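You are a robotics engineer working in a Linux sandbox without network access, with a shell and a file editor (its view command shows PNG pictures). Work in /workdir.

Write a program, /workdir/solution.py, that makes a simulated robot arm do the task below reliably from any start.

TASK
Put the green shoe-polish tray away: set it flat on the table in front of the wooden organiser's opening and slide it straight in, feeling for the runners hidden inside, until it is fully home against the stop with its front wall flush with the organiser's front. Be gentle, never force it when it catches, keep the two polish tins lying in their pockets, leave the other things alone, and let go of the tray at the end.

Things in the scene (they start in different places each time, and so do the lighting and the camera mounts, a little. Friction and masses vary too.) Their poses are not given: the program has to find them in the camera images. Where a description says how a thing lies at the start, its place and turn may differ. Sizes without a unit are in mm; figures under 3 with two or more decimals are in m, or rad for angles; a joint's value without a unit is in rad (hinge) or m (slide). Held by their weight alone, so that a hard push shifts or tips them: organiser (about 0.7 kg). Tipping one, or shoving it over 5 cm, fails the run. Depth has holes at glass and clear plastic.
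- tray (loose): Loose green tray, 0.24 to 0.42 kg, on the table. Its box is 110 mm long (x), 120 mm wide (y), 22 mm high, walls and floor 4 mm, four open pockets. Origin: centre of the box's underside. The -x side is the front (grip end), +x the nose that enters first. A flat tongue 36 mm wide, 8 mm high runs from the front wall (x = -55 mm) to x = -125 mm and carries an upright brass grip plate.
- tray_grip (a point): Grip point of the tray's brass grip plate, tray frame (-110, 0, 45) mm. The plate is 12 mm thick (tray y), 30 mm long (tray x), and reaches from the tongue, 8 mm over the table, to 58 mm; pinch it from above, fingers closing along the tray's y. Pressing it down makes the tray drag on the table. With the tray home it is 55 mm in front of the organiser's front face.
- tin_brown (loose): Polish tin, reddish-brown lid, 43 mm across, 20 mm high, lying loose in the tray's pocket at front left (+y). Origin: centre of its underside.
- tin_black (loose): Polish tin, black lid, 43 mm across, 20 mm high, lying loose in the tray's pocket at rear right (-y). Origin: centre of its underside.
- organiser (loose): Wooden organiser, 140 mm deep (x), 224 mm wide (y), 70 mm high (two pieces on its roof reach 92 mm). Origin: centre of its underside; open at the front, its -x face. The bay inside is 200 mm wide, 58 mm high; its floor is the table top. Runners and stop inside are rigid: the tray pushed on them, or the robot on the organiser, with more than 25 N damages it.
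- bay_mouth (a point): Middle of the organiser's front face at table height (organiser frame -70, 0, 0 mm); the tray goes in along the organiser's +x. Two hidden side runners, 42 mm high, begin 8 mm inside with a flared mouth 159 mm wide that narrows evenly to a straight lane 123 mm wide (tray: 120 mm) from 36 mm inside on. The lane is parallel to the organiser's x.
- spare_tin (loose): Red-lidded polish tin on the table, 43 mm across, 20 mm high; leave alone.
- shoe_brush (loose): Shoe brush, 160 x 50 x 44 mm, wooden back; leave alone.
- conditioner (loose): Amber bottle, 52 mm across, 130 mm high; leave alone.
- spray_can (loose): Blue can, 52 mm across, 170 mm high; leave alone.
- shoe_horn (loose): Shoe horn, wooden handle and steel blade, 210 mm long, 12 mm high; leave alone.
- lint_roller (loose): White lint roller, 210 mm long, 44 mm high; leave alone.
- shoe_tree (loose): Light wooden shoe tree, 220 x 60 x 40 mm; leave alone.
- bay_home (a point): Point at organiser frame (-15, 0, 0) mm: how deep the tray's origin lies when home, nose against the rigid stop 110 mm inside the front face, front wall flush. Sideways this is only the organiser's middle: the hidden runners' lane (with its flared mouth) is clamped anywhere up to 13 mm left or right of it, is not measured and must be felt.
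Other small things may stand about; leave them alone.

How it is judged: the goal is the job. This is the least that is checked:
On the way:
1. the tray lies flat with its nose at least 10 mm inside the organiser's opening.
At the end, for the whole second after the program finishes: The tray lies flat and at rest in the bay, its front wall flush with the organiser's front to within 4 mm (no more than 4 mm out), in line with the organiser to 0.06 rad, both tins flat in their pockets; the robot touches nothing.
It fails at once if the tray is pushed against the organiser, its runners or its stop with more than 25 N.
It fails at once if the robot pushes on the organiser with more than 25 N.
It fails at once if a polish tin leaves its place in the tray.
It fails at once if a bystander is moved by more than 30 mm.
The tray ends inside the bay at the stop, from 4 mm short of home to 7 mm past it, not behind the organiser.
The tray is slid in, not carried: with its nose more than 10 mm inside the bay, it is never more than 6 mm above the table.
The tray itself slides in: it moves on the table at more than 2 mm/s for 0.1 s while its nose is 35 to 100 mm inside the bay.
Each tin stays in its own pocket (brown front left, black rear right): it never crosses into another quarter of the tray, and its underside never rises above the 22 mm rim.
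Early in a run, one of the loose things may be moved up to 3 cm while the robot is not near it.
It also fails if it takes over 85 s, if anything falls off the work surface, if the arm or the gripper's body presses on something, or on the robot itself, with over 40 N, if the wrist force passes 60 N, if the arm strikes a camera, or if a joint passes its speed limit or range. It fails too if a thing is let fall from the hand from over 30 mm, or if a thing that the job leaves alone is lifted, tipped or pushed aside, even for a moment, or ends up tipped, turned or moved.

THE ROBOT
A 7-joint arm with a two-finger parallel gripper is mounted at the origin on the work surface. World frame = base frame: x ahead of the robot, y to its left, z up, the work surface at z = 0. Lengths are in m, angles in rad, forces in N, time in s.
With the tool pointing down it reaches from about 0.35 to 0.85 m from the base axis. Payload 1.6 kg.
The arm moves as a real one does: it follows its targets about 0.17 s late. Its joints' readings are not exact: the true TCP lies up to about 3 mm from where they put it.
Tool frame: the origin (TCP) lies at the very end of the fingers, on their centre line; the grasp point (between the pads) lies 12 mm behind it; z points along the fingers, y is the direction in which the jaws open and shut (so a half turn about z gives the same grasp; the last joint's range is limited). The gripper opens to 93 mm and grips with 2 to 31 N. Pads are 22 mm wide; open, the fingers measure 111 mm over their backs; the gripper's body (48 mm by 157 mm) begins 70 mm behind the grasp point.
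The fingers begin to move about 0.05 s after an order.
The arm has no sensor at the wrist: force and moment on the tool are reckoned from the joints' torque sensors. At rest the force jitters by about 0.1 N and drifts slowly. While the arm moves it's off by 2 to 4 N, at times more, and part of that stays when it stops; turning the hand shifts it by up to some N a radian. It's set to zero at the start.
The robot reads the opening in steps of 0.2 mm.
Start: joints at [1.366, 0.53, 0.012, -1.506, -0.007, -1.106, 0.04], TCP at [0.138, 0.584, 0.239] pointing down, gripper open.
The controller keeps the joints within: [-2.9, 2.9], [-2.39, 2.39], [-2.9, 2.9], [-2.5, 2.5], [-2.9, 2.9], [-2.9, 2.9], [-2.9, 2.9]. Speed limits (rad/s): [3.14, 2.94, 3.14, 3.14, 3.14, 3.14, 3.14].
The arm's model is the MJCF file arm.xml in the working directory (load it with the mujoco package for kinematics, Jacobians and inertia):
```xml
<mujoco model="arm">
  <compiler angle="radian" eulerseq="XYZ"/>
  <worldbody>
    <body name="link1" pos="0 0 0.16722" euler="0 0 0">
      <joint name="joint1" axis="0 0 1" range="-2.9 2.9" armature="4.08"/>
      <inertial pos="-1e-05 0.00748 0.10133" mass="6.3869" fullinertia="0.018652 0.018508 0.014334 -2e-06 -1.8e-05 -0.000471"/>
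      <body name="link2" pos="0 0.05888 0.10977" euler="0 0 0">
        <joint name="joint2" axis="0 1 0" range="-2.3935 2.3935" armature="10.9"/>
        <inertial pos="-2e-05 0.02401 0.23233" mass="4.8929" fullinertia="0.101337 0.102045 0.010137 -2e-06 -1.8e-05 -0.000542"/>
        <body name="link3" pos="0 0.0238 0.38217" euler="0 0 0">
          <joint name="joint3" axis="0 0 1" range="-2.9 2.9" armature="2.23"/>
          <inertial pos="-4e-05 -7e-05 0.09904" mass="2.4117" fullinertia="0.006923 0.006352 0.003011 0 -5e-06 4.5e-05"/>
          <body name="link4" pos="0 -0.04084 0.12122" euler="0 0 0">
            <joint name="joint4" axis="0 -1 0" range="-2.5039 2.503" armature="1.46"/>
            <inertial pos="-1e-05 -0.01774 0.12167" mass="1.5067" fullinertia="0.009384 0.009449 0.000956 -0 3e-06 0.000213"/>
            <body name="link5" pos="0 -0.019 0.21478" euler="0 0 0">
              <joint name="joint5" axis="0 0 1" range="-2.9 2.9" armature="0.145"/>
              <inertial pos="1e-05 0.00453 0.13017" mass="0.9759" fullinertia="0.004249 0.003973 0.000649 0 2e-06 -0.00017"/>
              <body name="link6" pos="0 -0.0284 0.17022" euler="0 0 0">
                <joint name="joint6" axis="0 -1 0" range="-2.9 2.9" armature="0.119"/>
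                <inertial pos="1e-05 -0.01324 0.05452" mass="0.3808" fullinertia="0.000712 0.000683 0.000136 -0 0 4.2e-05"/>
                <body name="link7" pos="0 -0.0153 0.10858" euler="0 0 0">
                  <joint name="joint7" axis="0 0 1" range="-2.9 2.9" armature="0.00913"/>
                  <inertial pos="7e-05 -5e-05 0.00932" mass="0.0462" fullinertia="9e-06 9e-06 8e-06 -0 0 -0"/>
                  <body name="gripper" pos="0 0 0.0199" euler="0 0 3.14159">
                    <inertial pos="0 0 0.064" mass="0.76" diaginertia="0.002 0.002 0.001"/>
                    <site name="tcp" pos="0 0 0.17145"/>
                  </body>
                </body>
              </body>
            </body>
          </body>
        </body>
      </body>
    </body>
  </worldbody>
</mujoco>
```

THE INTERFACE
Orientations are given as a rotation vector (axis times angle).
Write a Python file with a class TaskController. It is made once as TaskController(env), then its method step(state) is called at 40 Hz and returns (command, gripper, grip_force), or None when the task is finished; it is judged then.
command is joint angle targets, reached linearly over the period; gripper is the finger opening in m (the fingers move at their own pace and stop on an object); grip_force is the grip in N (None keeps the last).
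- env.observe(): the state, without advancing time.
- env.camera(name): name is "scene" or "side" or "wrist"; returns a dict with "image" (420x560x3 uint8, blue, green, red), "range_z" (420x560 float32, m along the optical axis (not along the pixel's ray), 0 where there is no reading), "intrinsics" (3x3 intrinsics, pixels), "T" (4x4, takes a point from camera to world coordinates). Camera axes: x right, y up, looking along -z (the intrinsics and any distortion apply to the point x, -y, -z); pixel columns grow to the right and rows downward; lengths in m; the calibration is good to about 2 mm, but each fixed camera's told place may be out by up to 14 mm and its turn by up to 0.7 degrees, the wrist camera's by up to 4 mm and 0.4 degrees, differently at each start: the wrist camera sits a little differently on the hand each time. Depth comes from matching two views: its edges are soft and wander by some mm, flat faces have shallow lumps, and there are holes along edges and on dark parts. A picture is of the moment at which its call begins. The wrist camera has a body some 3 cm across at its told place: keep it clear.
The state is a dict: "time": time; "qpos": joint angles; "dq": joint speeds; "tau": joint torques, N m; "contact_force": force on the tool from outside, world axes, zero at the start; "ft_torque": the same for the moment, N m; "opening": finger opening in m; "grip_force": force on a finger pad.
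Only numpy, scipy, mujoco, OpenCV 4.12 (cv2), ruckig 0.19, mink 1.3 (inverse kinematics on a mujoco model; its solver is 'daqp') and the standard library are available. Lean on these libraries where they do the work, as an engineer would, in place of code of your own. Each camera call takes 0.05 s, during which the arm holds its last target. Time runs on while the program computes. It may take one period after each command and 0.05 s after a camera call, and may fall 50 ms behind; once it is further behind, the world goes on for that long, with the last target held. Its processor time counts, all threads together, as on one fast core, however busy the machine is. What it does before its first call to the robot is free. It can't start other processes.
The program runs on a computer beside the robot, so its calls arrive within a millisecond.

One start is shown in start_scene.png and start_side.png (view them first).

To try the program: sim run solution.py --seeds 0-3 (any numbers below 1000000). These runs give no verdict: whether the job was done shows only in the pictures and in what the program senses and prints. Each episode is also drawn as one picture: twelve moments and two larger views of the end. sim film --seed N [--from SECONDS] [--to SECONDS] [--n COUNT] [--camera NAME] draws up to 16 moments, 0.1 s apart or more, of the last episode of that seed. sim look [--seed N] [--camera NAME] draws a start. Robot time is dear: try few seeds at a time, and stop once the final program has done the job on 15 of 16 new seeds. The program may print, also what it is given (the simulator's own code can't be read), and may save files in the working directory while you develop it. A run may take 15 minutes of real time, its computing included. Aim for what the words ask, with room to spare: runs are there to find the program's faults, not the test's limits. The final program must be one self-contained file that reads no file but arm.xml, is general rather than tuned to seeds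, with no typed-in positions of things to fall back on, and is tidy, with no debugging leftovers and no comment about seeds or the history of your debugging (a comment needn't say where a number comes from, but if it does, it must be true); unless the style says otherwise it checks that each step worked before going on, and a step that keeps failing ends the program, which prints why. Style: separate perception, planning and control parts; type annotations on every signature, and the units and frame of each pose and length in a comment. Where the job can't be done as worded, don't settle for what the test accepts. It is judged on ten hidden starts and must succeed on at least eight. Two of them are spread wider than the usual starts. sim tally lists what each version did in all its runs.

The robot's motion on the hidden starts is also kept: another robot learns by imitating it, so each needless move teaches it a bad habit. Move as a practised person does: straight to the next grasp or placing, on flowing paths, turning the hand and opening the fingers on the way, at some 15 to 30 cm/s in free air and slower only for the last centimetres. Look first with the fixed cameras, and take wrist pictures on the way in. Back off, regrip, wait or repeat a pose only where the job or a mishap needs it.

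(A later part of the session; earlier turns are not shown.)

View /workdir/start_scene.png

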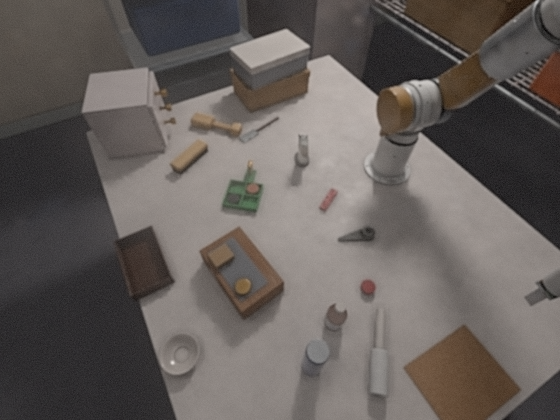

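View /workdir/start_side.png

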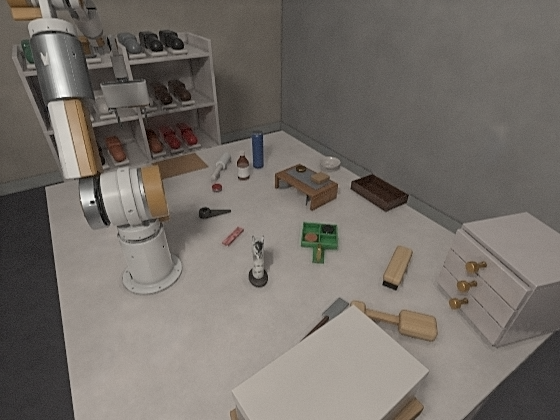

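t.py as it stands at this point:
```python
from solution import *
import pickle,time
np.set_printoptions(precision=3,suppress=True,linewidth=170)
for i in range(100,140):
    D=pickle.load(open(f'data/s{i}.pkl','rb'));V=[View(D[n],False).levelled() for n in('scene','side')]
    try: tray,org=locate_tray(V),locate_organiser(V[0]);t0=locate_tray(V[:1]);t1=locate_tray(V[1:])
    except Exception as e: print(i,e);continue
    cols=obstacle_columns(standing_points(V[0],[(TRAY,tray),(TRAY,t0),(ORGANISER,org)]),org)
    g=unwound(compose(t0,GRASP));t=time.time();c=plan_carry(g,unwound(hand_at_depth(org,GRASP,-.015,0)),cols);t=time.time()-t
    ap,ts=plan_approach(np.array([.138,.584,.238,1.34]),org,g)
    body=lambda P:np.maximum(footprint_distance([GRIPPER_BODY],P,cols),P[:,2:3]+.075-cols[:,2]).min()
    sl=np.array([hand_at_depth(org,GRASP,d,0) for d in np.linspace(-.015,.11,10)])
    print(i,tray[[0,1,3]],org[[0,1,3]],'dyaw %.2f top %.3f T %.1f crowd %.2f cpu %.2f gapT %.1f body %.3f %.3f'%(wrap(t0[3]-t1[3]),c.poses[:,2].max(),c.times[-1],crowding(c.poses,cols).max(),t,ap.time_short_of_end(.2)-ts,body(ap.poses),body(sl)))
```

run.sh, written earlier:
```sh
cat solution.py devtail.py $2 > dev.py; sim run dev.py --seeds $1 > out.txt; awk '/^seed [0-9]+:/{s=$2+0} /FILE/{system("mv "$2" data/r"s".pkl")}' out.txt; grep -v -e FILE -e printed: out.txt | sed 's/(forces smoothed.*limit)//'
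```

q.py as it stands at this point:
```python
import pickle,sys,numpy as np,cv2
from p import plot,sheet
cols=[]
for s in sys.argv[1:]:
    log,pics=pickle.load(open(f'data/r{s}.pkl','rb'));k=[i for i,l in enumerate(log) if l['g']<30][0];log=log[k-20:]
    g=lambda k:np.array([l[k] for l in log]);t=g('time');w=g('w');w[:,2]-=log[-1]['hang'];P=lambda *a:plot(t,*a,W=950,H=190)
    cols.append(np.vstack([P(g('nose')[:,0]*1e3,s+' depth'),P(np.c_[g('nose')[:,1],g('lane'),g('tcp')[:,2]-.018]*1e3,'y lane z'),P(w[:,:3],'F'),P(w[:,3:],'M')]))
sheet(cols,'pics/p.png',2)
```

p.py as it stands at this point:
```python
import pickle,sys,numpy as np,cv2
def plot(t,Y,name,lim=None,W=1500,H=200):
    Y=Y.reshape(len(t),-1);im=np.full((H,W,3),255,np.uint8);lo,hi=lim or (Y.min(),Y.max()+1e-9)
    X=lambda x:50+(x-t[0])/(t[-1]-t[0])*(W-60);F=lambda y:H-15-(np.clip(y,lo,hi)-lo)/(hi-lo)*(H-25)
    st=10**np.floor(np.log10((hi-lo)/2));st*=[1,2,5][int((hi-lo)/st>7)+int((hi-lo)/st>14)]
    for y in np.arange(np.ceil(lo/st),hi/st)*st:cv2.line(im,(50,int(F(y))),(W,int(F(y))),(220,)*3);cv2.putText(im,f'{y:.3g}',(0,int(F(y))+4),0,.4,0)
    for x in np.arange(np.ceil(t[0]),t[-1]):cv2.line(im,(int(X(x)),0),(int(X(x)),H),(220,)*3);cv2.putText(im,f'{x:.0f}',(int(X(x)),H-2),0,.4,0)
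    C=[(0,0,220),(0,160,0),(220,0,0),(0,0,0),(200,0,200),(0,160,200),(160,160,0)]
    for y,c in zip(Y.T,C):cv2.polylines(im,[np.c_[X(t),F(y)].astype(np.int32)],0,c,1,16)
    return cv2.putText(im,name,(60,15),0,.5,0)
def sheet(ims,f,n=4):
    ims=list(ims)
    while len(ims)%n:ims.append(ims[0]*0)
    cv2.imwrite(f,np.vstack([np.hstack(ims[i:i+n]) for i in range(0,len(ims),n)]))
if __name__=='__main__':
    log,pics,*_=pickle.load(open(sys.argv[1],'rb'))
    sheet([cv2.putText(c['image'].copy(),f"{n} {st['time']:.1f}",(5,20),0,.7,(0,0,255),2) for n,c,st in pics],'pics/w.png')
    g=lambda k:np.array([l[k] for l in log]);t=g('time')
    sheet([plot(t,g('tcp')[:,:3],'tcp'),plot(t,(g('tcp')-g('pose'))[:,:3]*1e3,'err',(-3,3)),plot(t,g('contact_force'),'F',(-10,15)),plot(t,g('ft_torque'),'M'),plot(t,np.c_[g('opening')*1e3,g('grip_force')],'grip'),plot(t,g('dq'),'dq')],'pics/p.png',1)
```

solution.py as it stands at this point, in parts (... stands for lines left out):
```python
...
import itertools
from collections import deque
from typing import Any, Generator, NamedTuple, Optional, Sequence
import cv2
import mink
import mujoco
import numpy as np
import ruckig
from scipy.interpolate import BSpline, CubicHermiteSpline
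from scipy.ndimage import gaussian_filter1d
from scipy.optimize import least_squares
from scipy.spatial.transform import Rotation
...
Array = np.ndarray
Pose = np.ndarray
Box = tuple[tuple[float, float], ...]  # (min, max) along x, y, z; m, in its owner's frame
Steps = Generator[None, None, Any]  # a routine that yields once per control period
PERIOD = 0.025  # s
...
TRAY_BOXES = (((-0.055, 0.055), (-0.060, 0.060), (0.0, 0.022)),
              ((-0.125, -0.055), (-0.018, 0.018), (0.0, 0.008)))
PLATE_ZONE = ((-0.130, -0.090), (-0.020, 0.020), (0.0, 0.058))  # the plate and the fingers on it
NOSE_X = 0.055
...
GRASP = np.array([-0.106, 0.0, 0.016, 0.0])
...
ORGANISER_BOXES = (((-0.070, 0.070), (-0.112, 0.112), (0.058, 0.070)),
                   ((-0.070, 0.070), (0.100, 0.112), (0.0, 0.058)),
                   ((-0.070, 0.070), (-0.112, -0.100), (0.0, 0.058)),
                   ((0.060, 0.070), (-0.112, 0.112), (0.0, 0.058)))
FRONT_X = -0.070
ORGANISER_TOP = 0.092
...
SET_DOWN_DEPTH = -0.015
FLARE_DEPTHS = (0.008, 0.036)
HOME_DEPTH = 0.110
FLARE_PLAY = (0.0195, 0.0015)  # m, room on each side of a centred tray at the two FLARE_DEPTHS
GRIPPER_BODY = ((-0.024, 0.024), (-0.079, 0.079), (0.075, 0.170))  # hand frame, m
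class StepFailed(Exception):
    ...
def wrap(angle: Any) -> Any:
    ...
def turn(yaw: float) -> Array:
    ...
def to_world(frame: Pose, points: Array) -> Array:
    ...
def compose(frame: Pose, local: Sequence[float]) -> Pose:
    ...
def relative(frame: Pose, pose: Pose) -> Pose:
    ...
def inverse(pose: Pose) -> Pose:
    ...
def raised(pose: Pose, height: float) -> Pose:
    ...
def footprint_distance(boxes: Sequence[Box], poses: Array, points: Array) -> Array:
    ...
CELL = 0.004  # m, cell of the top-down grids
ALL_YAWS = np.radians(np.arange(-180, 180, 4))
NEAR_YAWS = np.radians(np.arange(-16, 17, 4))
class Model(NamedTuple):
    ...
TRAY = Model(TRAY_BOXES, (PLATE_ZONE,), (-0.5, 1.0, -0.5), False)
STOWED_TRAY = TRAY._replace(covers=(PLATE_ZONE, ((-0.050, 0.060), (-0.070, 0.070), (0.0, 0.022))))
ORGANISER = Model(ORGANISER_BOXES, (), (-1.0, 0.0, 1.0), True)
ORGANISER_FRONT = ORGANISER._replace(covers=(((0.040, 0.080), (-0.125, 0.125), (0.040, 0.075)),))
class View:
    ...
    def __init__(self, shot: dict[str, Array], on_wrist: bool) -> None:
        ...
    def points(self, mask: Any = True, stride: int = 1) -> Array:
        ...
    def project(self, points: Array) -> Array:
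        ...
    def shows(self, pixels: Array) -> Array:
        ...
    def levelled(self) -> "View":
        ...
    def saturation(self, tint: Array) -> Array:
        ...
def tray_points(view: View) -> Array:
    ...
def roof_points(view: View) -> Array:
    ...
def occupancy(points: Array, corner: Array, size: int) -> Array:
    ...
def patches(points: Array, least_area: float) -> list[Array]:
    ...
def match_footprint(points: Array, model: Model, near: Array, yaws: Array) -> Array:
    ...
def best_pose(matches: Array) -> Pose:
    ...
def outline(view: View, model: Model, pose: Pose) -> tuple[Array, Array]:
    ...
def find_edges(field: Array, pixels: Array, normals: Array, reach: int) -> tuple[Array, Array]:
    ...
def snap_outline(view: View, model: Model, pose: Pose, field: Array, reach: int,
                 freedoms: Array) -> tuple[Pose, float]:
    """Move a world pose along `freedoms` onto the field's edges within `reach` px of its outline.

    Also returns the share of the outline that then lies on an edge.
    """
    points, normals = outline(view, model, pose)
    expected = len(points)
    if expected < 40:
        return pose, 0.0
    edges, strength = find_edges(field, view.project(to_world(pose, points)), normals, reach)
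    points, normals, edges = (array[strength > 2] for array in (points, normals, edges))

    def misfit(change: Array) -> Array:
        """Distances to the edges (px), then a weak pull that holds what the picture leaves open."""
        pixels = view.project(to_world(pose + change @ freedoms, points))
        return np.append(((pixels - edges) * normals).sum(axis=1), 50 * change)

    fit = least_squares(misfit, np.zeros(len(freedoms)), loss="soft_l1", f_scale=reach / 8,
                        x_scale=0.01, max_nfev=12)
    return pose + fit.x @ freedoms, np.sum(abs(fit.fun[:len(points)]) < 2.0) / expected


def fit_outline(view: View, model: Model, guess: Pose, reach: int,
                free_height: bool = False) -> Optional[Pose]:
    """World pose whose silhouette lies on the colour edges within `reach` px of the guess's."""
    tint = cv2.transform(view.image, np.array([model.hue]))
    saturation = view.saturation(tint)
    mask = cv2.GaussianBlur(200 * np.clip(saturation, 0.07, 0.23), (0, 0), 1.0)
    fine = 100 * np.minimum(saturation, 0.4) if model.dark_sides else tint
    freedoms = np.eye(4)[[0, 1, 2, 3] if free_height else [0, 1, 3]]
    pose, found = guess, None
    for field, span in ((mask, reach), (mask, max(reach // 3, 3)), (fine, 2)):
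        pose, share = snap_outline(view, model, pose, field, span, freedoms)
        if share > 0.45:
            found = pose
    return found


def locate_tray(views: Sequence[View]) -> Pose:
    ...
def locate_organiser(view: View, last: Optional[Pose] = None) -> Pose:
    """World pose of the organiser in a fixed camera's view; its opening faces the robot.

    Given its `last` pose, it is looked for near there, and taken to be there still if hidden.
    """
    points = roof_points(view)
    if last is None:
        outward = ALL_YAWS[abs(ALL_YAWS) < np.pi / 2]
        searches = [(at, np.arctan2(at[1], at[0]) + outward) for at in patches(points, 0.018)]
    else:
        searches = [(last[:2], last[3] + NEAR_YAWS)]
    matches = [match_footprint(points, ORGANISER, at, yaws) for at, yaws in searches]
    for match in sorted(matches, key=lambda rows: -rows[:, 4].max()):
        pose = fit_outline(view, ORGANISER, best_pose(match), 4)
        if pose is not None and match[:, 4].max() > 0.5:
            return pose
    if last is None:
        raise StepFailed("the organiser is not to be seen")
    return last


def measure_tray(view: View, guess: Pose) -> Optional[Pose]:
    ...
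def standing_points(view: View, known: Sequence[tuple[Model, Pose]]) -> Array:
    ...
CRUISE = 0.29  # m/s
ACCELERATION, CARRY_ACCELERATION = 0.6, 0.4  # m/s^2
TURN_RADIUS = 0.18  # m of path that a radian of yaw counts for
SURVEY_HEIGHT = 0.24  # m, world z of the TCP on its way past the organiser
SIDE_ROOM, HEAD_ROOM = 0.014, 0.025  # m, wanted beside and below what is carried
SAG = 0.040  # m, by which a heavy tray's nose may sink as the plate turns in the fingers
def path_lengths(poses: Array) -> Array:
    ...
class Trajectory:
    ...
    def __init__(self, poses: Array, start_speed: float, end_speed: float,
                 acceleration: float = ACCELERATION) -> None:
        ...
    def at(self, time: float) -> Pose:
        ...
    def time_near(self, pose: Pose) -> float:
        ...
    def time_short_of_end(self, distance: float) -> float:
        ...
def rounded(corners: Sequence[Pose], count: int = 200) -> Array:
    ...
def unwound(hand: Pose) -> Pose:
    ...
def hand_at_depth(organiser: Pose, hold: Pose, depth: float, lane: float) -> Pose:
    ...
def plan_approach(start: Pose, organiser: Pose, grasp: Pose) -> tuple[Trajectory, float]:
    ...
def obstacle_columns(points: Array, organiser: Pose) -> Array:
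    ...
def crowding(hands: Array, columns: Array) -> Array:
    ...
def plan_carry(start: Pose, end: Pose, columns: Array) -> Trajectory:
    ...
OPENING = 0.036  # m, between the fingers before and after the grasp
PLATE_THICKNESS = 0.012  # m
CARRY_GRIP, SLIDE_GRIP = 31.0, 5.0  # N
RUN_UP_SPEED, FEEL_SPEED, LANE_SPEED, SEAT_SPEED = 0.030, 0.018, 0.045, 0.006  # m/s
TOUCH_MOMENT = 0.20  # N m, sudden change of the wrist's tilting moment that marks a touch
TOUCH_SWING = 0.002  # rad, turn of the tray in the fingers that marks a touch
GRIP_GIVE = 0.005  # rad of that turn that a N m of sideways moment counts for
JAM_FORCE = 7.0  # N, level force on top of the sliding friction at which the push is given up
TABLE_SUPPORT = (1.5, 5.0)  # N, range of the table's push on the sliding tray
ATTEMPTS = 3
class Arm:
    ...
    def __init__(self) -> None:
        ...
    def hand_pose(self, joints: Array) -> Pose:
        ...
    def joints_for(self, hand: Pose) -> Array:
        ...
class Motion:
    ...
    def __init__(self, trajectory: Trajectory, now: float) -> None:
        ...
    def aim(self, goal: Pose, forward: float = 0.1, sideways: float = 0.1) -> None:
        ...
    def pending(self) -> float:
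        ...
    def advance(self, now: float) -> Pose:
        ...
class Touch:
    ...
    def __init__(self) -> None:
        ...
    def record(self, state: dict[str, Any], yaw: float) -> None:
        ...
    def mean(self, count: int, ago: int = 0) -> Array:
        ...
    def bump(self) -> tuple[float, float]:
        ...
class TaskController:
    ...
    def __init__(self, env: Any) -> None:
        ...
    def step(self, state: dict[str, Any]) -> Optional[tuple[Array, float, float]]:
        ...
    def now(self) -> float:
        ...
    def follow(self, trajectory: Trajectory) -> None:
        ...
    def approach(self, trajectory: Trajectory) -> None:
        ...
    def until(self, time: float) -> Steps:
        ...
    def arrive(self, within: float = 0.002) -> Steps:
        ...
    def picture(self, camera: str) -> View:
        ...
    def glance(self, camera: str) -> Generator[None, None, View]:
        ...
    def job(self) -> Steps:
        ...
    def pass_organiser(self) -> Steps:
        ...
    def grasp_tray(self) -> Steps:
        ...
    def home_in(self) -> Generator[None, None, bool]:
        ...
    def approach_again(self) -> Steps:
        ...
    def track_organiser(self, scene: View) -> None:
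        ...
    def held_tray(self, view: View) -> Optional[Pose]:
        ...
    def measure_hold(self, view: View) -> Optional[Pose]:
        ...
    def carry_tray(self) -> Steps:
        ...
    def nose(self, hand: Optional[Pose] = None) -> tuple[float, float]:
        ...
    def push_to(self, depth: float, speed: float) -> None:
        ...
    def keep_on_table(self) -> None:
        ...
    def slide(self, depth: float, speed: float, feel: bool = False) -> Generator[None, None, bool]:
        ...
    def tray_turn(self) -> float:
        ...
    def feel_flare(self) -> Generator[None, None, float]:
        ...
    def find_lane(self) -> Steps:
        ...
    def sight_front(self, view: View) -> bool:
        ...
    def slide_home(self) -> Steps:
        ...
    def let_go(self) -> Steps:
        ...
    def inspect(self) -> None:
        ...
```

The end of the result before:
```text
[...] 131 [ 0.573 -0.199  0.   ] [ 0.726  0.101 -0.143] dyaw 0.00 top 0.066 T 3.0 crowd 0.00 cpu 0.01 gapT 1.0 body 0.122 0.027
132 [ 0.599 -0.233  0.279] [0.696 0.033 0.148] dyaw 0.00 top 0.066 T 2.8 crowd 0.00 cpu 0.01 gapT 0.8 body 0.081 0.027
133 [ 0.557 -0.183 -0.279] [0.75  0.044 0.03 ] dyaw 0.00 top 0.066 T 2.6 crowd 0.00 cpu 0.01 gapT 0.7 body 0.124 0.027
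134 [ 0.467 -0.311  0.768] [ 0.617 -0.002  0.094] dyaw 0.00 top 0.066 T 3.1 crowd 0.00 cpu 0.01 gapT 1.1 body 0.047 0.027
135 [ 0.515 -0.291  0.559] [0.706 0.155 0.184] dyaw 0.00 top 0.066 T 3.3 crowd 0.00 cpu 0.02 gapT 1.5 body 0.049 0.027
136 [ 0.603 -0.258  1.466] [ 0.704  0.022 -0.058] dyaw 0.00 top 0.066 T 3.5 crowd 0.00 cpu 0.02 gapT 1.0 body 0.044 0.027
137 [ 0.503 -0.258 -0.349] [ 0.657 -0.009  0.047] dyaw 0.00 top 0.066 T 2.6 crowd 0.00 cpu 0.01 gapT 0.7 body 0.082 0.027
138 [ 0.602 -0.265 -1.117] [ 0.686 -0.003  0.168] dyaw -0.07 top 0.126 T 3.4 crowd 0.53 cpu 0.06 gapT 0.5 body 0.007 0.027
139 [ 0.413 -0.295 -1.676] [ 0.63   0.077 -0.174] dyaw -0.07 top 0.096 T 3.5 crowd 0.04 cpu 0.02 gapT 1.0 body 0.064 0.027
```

```bash
cd /workdir; sh run.sh 100,101,104,110,117,121,138 | grep -v -e '0. 0. 0. 0.'; sim film --seed 101 --from 4 --to 9.5 --n 12 --camera side;  sim film --seed 104 --from 5.5 --to 11.5 --n 12 --camera side
```

```text
seed 100: ran (20.42 s, 0.12 s of it while the program computed)
  peaks : {'wrist_N': 4.27, 'joint_speed': 0.31}
    tray [ 0.4898 -0.2575  0.      2.7925] org [ 0.707   0.1152  0.     -0.2093] early [ 0.011  0.019  0.    -0.001] bias [-0.    -0.005  0.    -0.008]
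    home_in True [ 0.0022 -0.0092  0.      0.0086]
    carry top 0.051 T 4.3 crowd 0.00 cpu 0.019
    hold [-107.2    0.1   17.6    6.4] -1.1
    hold [-107.5   -0.4   17.6    6.4] -0.1
    flare 1.0 t=13.0 15:-4.8(0.02,-0.00) 18:-4.8(0.03,0.02) 20:-4.6(0.24,0.22) 20:-4.2(0.28,0.27)
    flare -1.0 t=14.0 25:-5.3(0.21,-0.09) 26:-5.9(0.22,-0.17)
    flare 0.0 t=15.4 31:3.8(0.04,-0.04) 34:3.6(-0.01,-0.02) 37:4.0(-0.25,-0.08) 39:4.4(-0.04,0.04)
    track t=15.7 [ 2.2 -1.8  0.  17.6]
    hold [-107.7   -0.4   17.6  -14.6] 0.3
    front True [-4.8 -2.1  0.  11.3] [0.0728 0.0111] yaw 0.0098
    hold [-107.5   -0.4   17.6  -13.2] 0.2
    front True [ 0.9 -0.4  0.  -0.2] [0.0888 0.0115] yaw -0.0003
    feel True t=17.60 [0.1084 0.0115] [ 0.21 -0.01]
    front True [-0.5 -0.   0.   2.4] [0.1094 0.0111] yaw -0.0026
    The tray is home: 0.2 mm out and -0.003 rad askew.
    org shoved [ 3.7666 -2.2378  0.     19.1558]
seed 101: ran (18.88 s, 0.13 s of it while the program computed)
  peaks : {'wrist_N': 5.61, 'joint_speed': 0.48}
    tray [ 0.5314 -0.1353  0.     -2.0944] org [ 0.6892 -0.0351  0.      0.0283] early [-0.024  0.001  0.    -0.005] bias [-0.013 -0.008  0.     0.004]
    home_in True [-0.0037 -0.0032  0.     -0.0194]
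    carry top 0.111 T 3.8 crowd 1.04 cpu 0.080
    hold [-106.1    0.6   17.6   -4.7] -0.9
    hold [-106.8    0.5   17.6   -4. ] -1.1
    flare -1.0 t=11.4 17:5.2(0.21,0.11) 18:5.1(0.06,0.03) 20:5.2(0.02,-0.02) 22:4.5(0.28,-0.18)
    flare 1.0 t=12.8 27:5.7(0.14,-0.03) 30:5.8(-0.00,0.06) 31:6.0(0.19,0.08) 32:7.1(0.23,0.17)
    flare 0.0 t=13.6 37:5.0(0.03,0.09)
    hold [-106.8    0.6   17.5   -5.1] -0.1
    front True [-2.2 -3.1  0.   2.6] [ 0.0698 -0.004 ] yaw -0.0016
    hold [-106.8    0.6   17.5   -5.6] -0.1
    front True [ 0.8  0.8  0.  -2.7] [ 0.0894 -0.0047] yaw 0.0033
    feel True t=16.06 [ 0.1092 -0.0048] [ 0.3  -0.15]
    front True [ 0.5 -0.   0.  -2.6] [ 0.1095 -0.0046] yaw 0.0025
    The tray is home: -0.0 mm out and 0.004 rad askew.
    org shoved [2.3719 0.3721 0.     6.6128]
seed 104: ran (19.99 s, 0.14 s of it while the program computed)
  peaks : {'wrist_N': 5.65, 'joint_speed': 0.27}
    tray [ 0.5147 -0.3514  0.     -2.1642] org [ 0.7047  0.2114  0.     -0.1561] early [-0.     0.     0.    -0.001] bias [-0.001 -0.01   0.     0.008]
    home_in True [ 0.0022 -0.0085  0.      0.0139]
    track t=5.8 [-18.7 -17.6   0.    2.1]
    carry top 0.221 T 5.0 crowd 1.65 cpu 0.080
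    hold [-105.2   -0.8   17.6    2.9] -0.7
    hold [-105.3   -1.4   17.6   -0.1] -1.3
    flare -1.0 t=13.9 26:-0.0(-0.02,-0.01) 29:0.0(0.02,-0.03) 30:-0.4(0.13,-0.14) 32:-2.6(0.21,-0.27)
    flare 0.0 t=14.8 37:2.3(0.03,0.01) 40:2.9(-0.04,0.04)
    hold [-105.4   -1.3   17.6   -6. ] -0.2
    front True [ -1.9   0.2   0.  -14.5] [ 0.0701 -0.0042] yaw 0.0207
    hold [-105.5   -1.2   17.6   -3.9] -0.2
    front True [0.6 6.1 0.  2.3] [ 0.0886 -0.0106] yaw -0.0022
    feel True t=17.17 [ 0.1094 -0.0106] [0.2  0.05]
    front True [0.6 0.  0.  1.4] [ 0.1095 -0.0109] yaw -0.0012
    The tray is home: -0.2 mm out and -0.003 rad askew.
    org shoved [ 1.6361  0.6034  0.     -7.3432]
seed 110: ran (18.68 s, 0.13 s of it while the program computed)
  peaks : {'wrist_N': 4.54, 'joint_speed': 0.56}
    tray [ 0.4556 -0.2234  0.      2.5133] org [ 0.7101  0.1353  0.     -0.0098] early [-0. -0.  0.  0.] bias [ 0.015 -0.004  0.     0.001]
    home_in True [ 0.0049 -0.0003  0.      0.0053]
    track t=5.2 [ 14.8 -20.2   0.    2.9]
    carry top 0.051 T 3.8 crowd 0.00 cpu 0.024
    hold [-107.5    0.2   17.6    0.1] 0.7
    hold [-107.4    0.3   17.6    0.2] 0.2
    flare -1.0 t=11.4 17:0.2(-0.05,0.11) 19:0.2(-0.02,0.07) 22:0.4(-0.08,-0.14) 23:-0.5(0.30,-0.23)
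    flare -1.0 t=12.7 27:5.3(0.09,0.10) 30:6.3(-0.13,-0.06) 33:3.0(0.10,-0.02)
    flare 0.0 t=13.5 38:25.9(0.07,0.02)
    track t=13.7 [ 2.7 -1.5  0.  16.5]
    hold [-107.4    0.2   17.7  -42.6] 0.3
    front True [-6.6  1.7  0.  -7. ] [ 0.0746 -0.0071] yaw 0.0498
    hold [-107.6    0.2   17.7  -49.6] 0.3
    front True [0.5 0.7 0.  7.2] [ 0.0892 -0.0077] yaw 0.0270
    feel True t=15.86 [ 0.1091 -0.008 ] [ 0.22 -0.11]
    front True [ 0.2  0.   0.  -1.8] [ 0.1095 -0.008 ] yaw 0.0015
    The tray is home: -0.1 mm out and 0.000 rad askew.
    org shoved [ 3.7997 -1.6891  0.     15.8233]
seed 117: ran (17.47 s, 0.12 s of it while the program computed)
  peaks : {'wrist_N': 6.66, 'joint_speed': 0.6}
    tray [ 0.57   -0.1102  0.      2.7227] org [ 0.6731  0.1253  0.     -0.0611] early [-0.004 -0.026  0.     0.001] bias [0.009 0.005 0.    0.001]
    home_in True [-0.0027  0.0056  0.      0.0517]
    carry top 0.051 T 4.0 crowd 0.00 cpu 0.034
    hold [-102.6    0.4   17.6   -0.4] -22.7
    hold [-107.2   -0.2   17.6    0.5] -0.8
    flare 0.0 t=12.2 33:-0.9(-0.02,0.06) 35:-0.8(0.05,-0.05) 38:-0.9(0.01,-0.03) 40:-0.9(0.06,0.03)
    hold [-107.2   -0.1   18.6    0.2] 0.4
    front True [ 0.9 -2.3  0.  -4.7] [0.0666 0.0022] yaw 0.0049
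    hold [-107.5   -0.    18.6    0.1] 0.5
    front True [ 0.7 -0.1  0.  -1.1] [0.0886 0.0024] yaw 0.0013
    feel True t=14.65 [0.1093 0.0023] [0.23 0.15]
    front True [0.3 0.  0.  0.8] [0.1098 0.0023] yaw -0.0007
    The tray is home: 0.3 mm out and -0.009 rad askew.
    org shoved [0.6094 0.2381 0.     2.5687]
seed 121: ran (17.4 s, 0.12 s of it while the program computed)
  peaks : {'wrist_N': 6.3, 'joint_speed': 0.56}
    tray [ 0.5249 -0.1943  0.      1.9548] org [0.6288 0.0843 0.     0.0332] early [0.001 0.015 0.    0.005] bias [ 0.012 -0.007  0.     0.007]
    home_in True [ 0.0076 -0.0098  0.      0.0435]
    carry top 0.051 T 3.7 crowd 0.00 cpu 0.027
    hold [-108.2    2.6   17.7   -4.1] -0.1
    hold [-108.3    2.5   17.7   -4.3] -1.2
    flare 0.0 t=12.1 31:2.7(0.02,-0.00) 33:2.7(0.01,-0.02) 35:2.0(0.11,0.03) 38:0.7(-0.01,-0.23)
    hold [-108.1    2.6   18.2   -0.2] -0.3
    front True [ -1.1  -5.    0.  -11.6] [0.0684 0.0042] yaw 0.0075
    hold [-108.     2.6   18.2   -0.1] -0.4
    front True [ 0.4 -0.2  0.   4.3] [0.0893 0.0044] yaw -0.0041
    feel True t=14.57 [0.1092 0.0044] [0.23 0.12]
    front True [0.7 0.  0.  0.9] [0.1094 0.0043] yaw -0.0009
    The tray is home: -1.2 mm out and -0.000 rad askew.
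    org shoved [ 0.0472 -0.4698  0.      6.9721]
seed 138: ran (18.32 s, 0.12 s of it while the program computed)
  peaks : {'wrist_N': 4.89, 'joint_speed': 0.38}
    tray [ 0.6019 -0.2654  0.     -1.117 ] org [0.6821 0.0158 0.     0.1695] early [-0.021  0.013  0.    -0.001] bias [0.017 0.005 0.    0.002]
    home_in True [ 0.012   0.0013  0.     -0.0215]
    carry top 0.111 T 3.5 crowd 0.60 cpu 0.127
    hold [-105.6   -4.7   17.6    4.4] -2.1
    hold [-105.8   -3.7   17.6    5.2] 0.1
    flare 1.0 t=10.2 9:-2.2(0.09,0.04) 13:-2.1(-0.15,-0.02) 15:-1.7(0.17,0.04) 15:-0.5(0.29,0.10)
    flare -1.0 t=12.0 26:-2.5(0.10,-0.00) 28:-2.4(-0.06,0.00) 30:-2.9(0.10,-0.13) 30:-3.7(0.22,-0.22)
    flare 1.0 t=13.0 35:5.1(0.06,0.01) 38:9.1(-0.16,0.07)
    hold [-105.8   -3.5   17.6   -2.3] 1.2
    front True [-3.3  2.6  0.  -9.1] [0.0709 0.0092] yaw 0.0167
    hold [-105.8   -3.6   17.6    0.3] 1.1
    front True [ -0.5 -27.    0.    2.8] [0.0909 0.0358] yaw -0.0038
    feel True t=15.50 [0.1103 0.0359] [0.21 0.01]
    front True [ 1.1  4.9  0.  -0.2] [0.1097 0.031 ] yaw 0.0001
    The tray is home: -0.9 mm out and -0.014 rad askew.
    org shoved [ 0.8302 -0.0348  0.      8.526 ]
seed 100 drawn, picture: /workdir/pics/film_80_100.png
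seed 101 drawn, picture: /workdir/pics/film_80_101.png
seed 104 drawn, picture: /workdir/pics/film_80_104.png
seed 110 drawn, picture: /workdir/pics/film_80_110.png
seed 117 drawn, picture: /workdir/pics/film_80_117.png
seed 121 drawn, picture: /workdir/pics/film_80_121.png
seed 138 drawn, picture: /workdir/pics/film_80_138.png
7 run
picture: /workdir/pics/part_1_101.png
picture: /workdir/pics/part_2_104.png
```

View /workdir/pics/part_1_101.png

View /workdir/pics/part_2_104.png

```bash
cd /workdir; python q.py 100 110 101 138
```

View /workdir/pics/p.png

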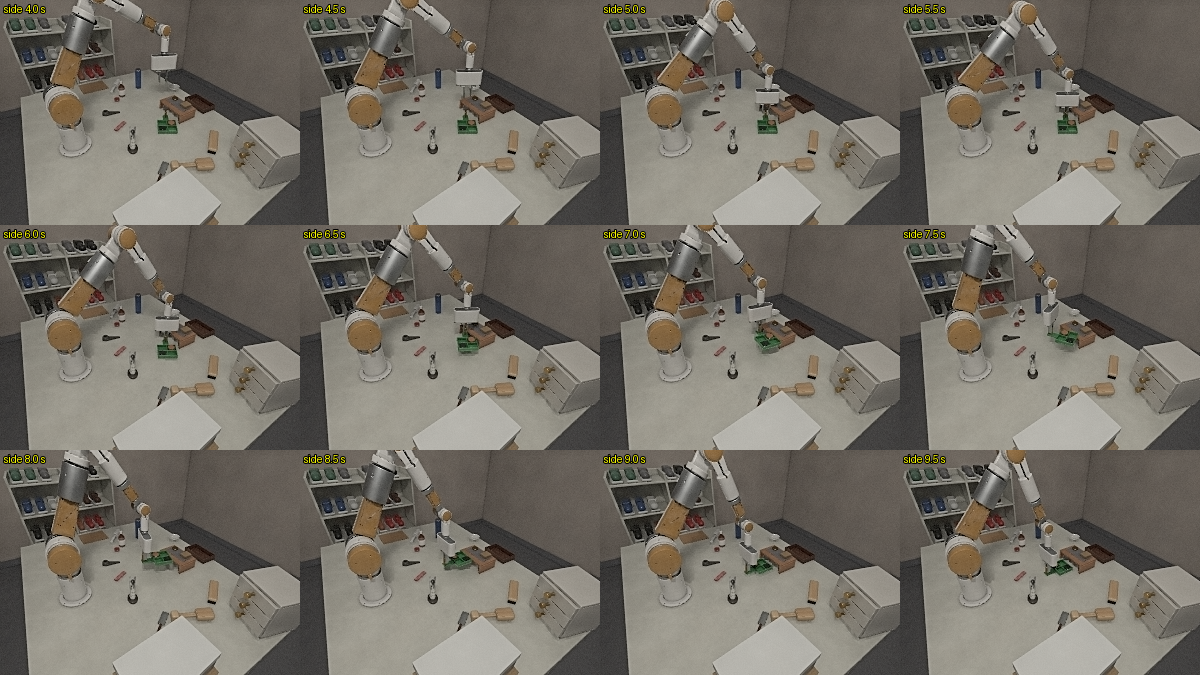

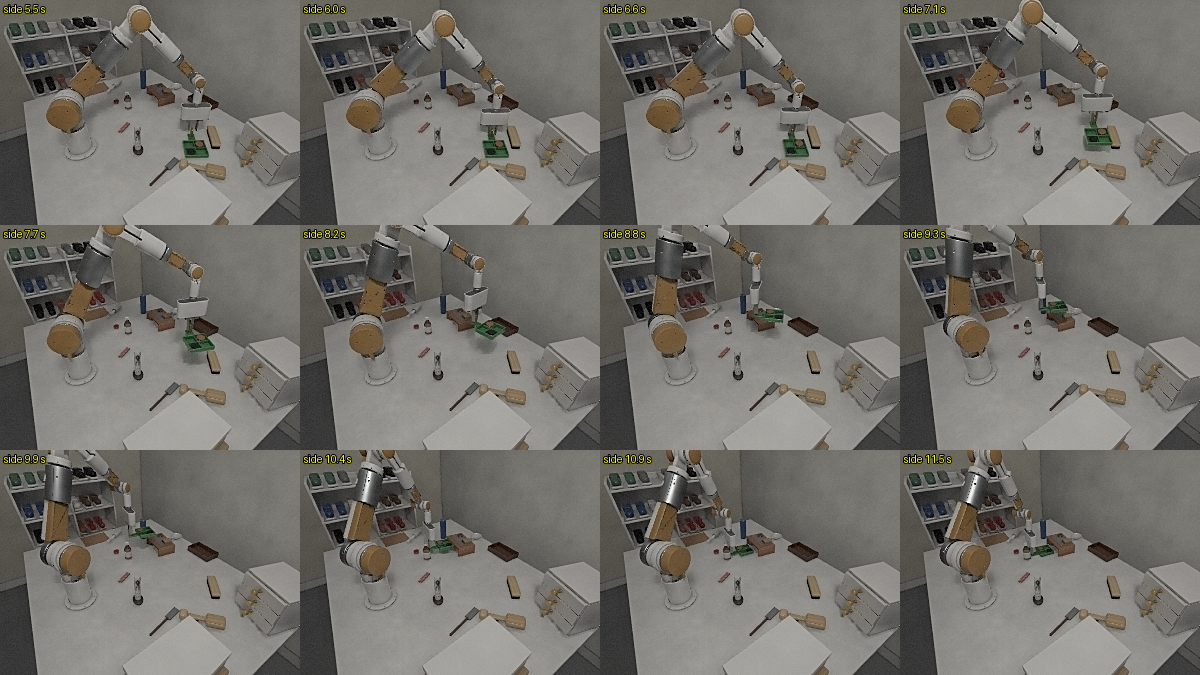

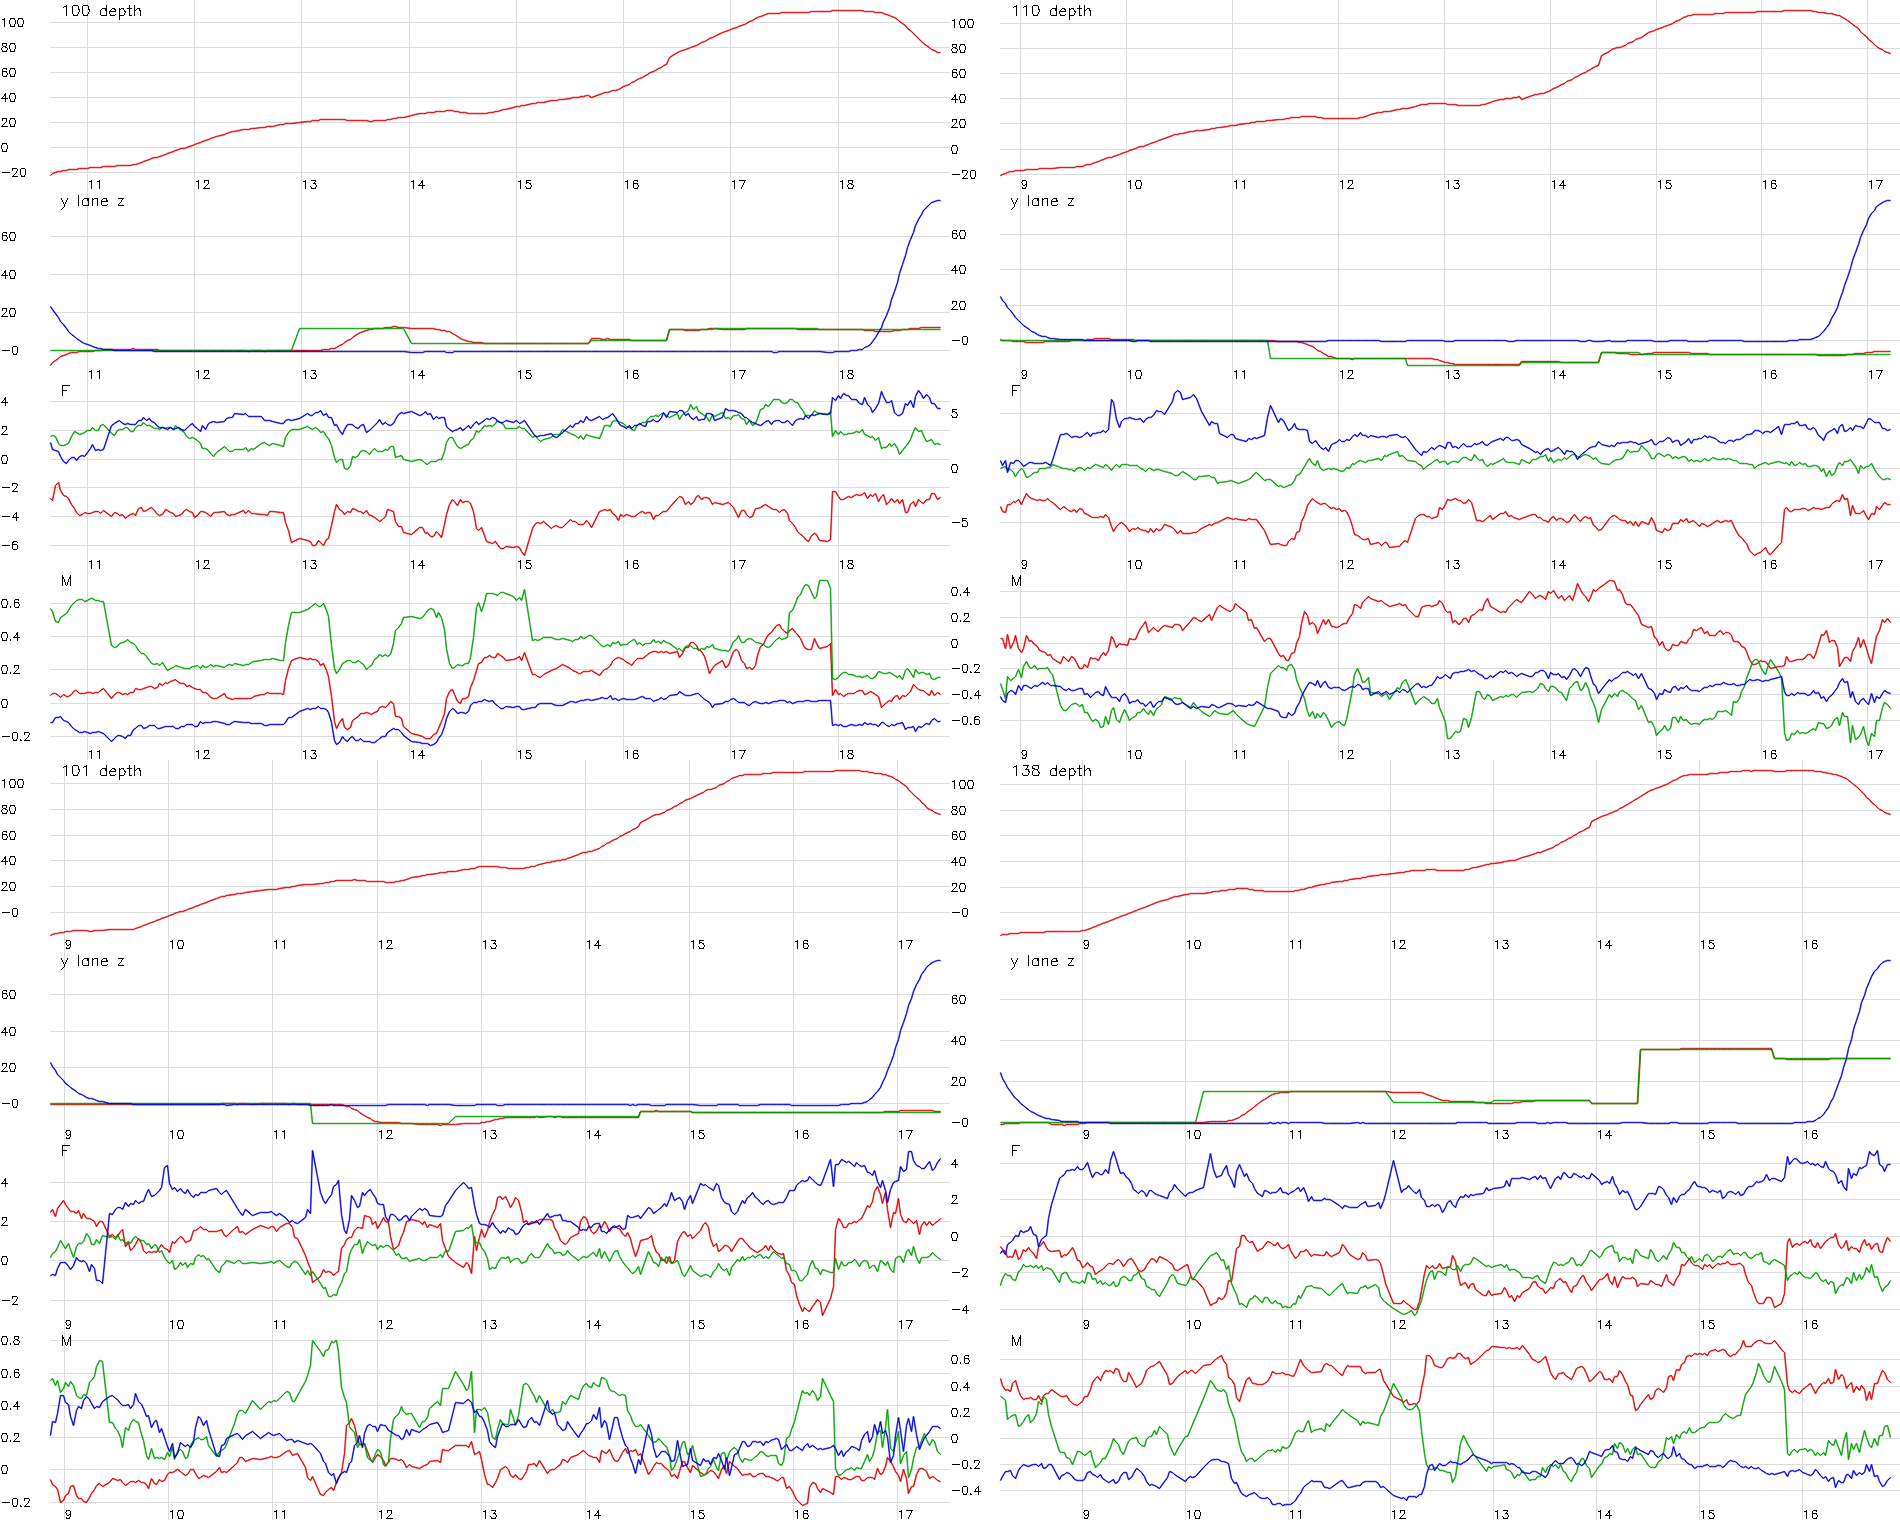

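```bash
cd /workdir; cat > t.py <<'E'
import pickle
from solution import *
from p import sheet
np.set_printoptions(precision=1,suppress=True,linewidth=190)
A=Arm();M=TRAY._replace(covers=(PLATE_ZONE,((0.,.07),(-.08,.08),(0,.03))))
for s in (4,7,8,9,10,11,100,101,104,110,117,121,138):
    log,pics=pickle.load(open(f'data/r{s}.pkl','rb'));V=lambda k:View(pics[k][1],pics[k][0]=='wrist').levelled()
    S=[k for k,p in enumerate(pics) if p[0]=='scene'];k=S[-2]
    o1=locate_organiser(V(4));o2=locate_organiser(V(-2));om=locate_organiser(V(k))
    a=fit_outline(V(3),ORGANISER_FRONT,o1,36)+o2-o1;b=fit_outline(V(-1),ORGANISER_FRONT,a,24)
    l=[l for l in log if l['time']<=pics[k][2]['time']][-1];t=compose(l['tcp'],inverse(l['hold']));t[2]=0
    ts=fit_outline(V(k),M,t-(a-o2),4) if 0 else None
    import solution
    v=V(k);g=t-(a-o2);src=open('solution.py').read();m={};exec(src.replace('expected < 40','expected < 10'),m);ts=m['fit_outline'](v,M,g,4)
    print(s,'survey',relative(b,a)[:2]*1e3,'scene-rel',None if ts is None else relative(b,o2+t-ts)[:2]*1e3,'askew %.1f'%(A.hand_pose(pics[3][2]['qpos'])[3]-b[3]))
log,pics=pickle.load(open(f'data/r104.pkl','rb'))
sheet([cv2.resize(p[1]['image'][200:,150:430],None,fx=2,fy=2) for p in pics if p[0]=='scene'],'pics/w.png')
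E
python t.py
```

View /workdir/pics/w.png

```text
4 survey [-1.   2.2] scene-rel [-1.   0.1] askew 1.4
7 survey [-0.5  1.4] scene-rel [-1.3 -0. ] askew 0.6
8 survey [ 1.3 -3.2] scene-rel [-0.4  0.8] askew -1.1
9 survey [ 1.8 -0.2] scene-rel [-0.7  0.8] askew 1.3
10 survey [ 1.8 -4.3] scene-rel [-0.3 -1.2] askew 1.9
11 survey [ 1.6 -3.1] scene-rel [-0.6  2.2] askew 0.6
100 survey [ -2.8 -17.5] scene-rel [-2.7 -1.5] askew -2.0
101 survey [2.3 3.4] scene-rel [ 0.1 -2. ] askew -1.9
104 survey [1.8 1. ] scene-rel [ 0.1 -0.4] askew -0.8
110 survey [ 5.9 -1.1] scene-rel [-2.  -3.9] askew 2.3
117 survey [-2.2  2.1] scene-rel [-0.9  1.1] askew 2.6
121 survey [0.  5.1] scene-rel [-1.4 -2.3] askew 1.8
138 survey [ 4.1 -2.9] scene-rel [-1.9 -2. ] askew -1.0
```

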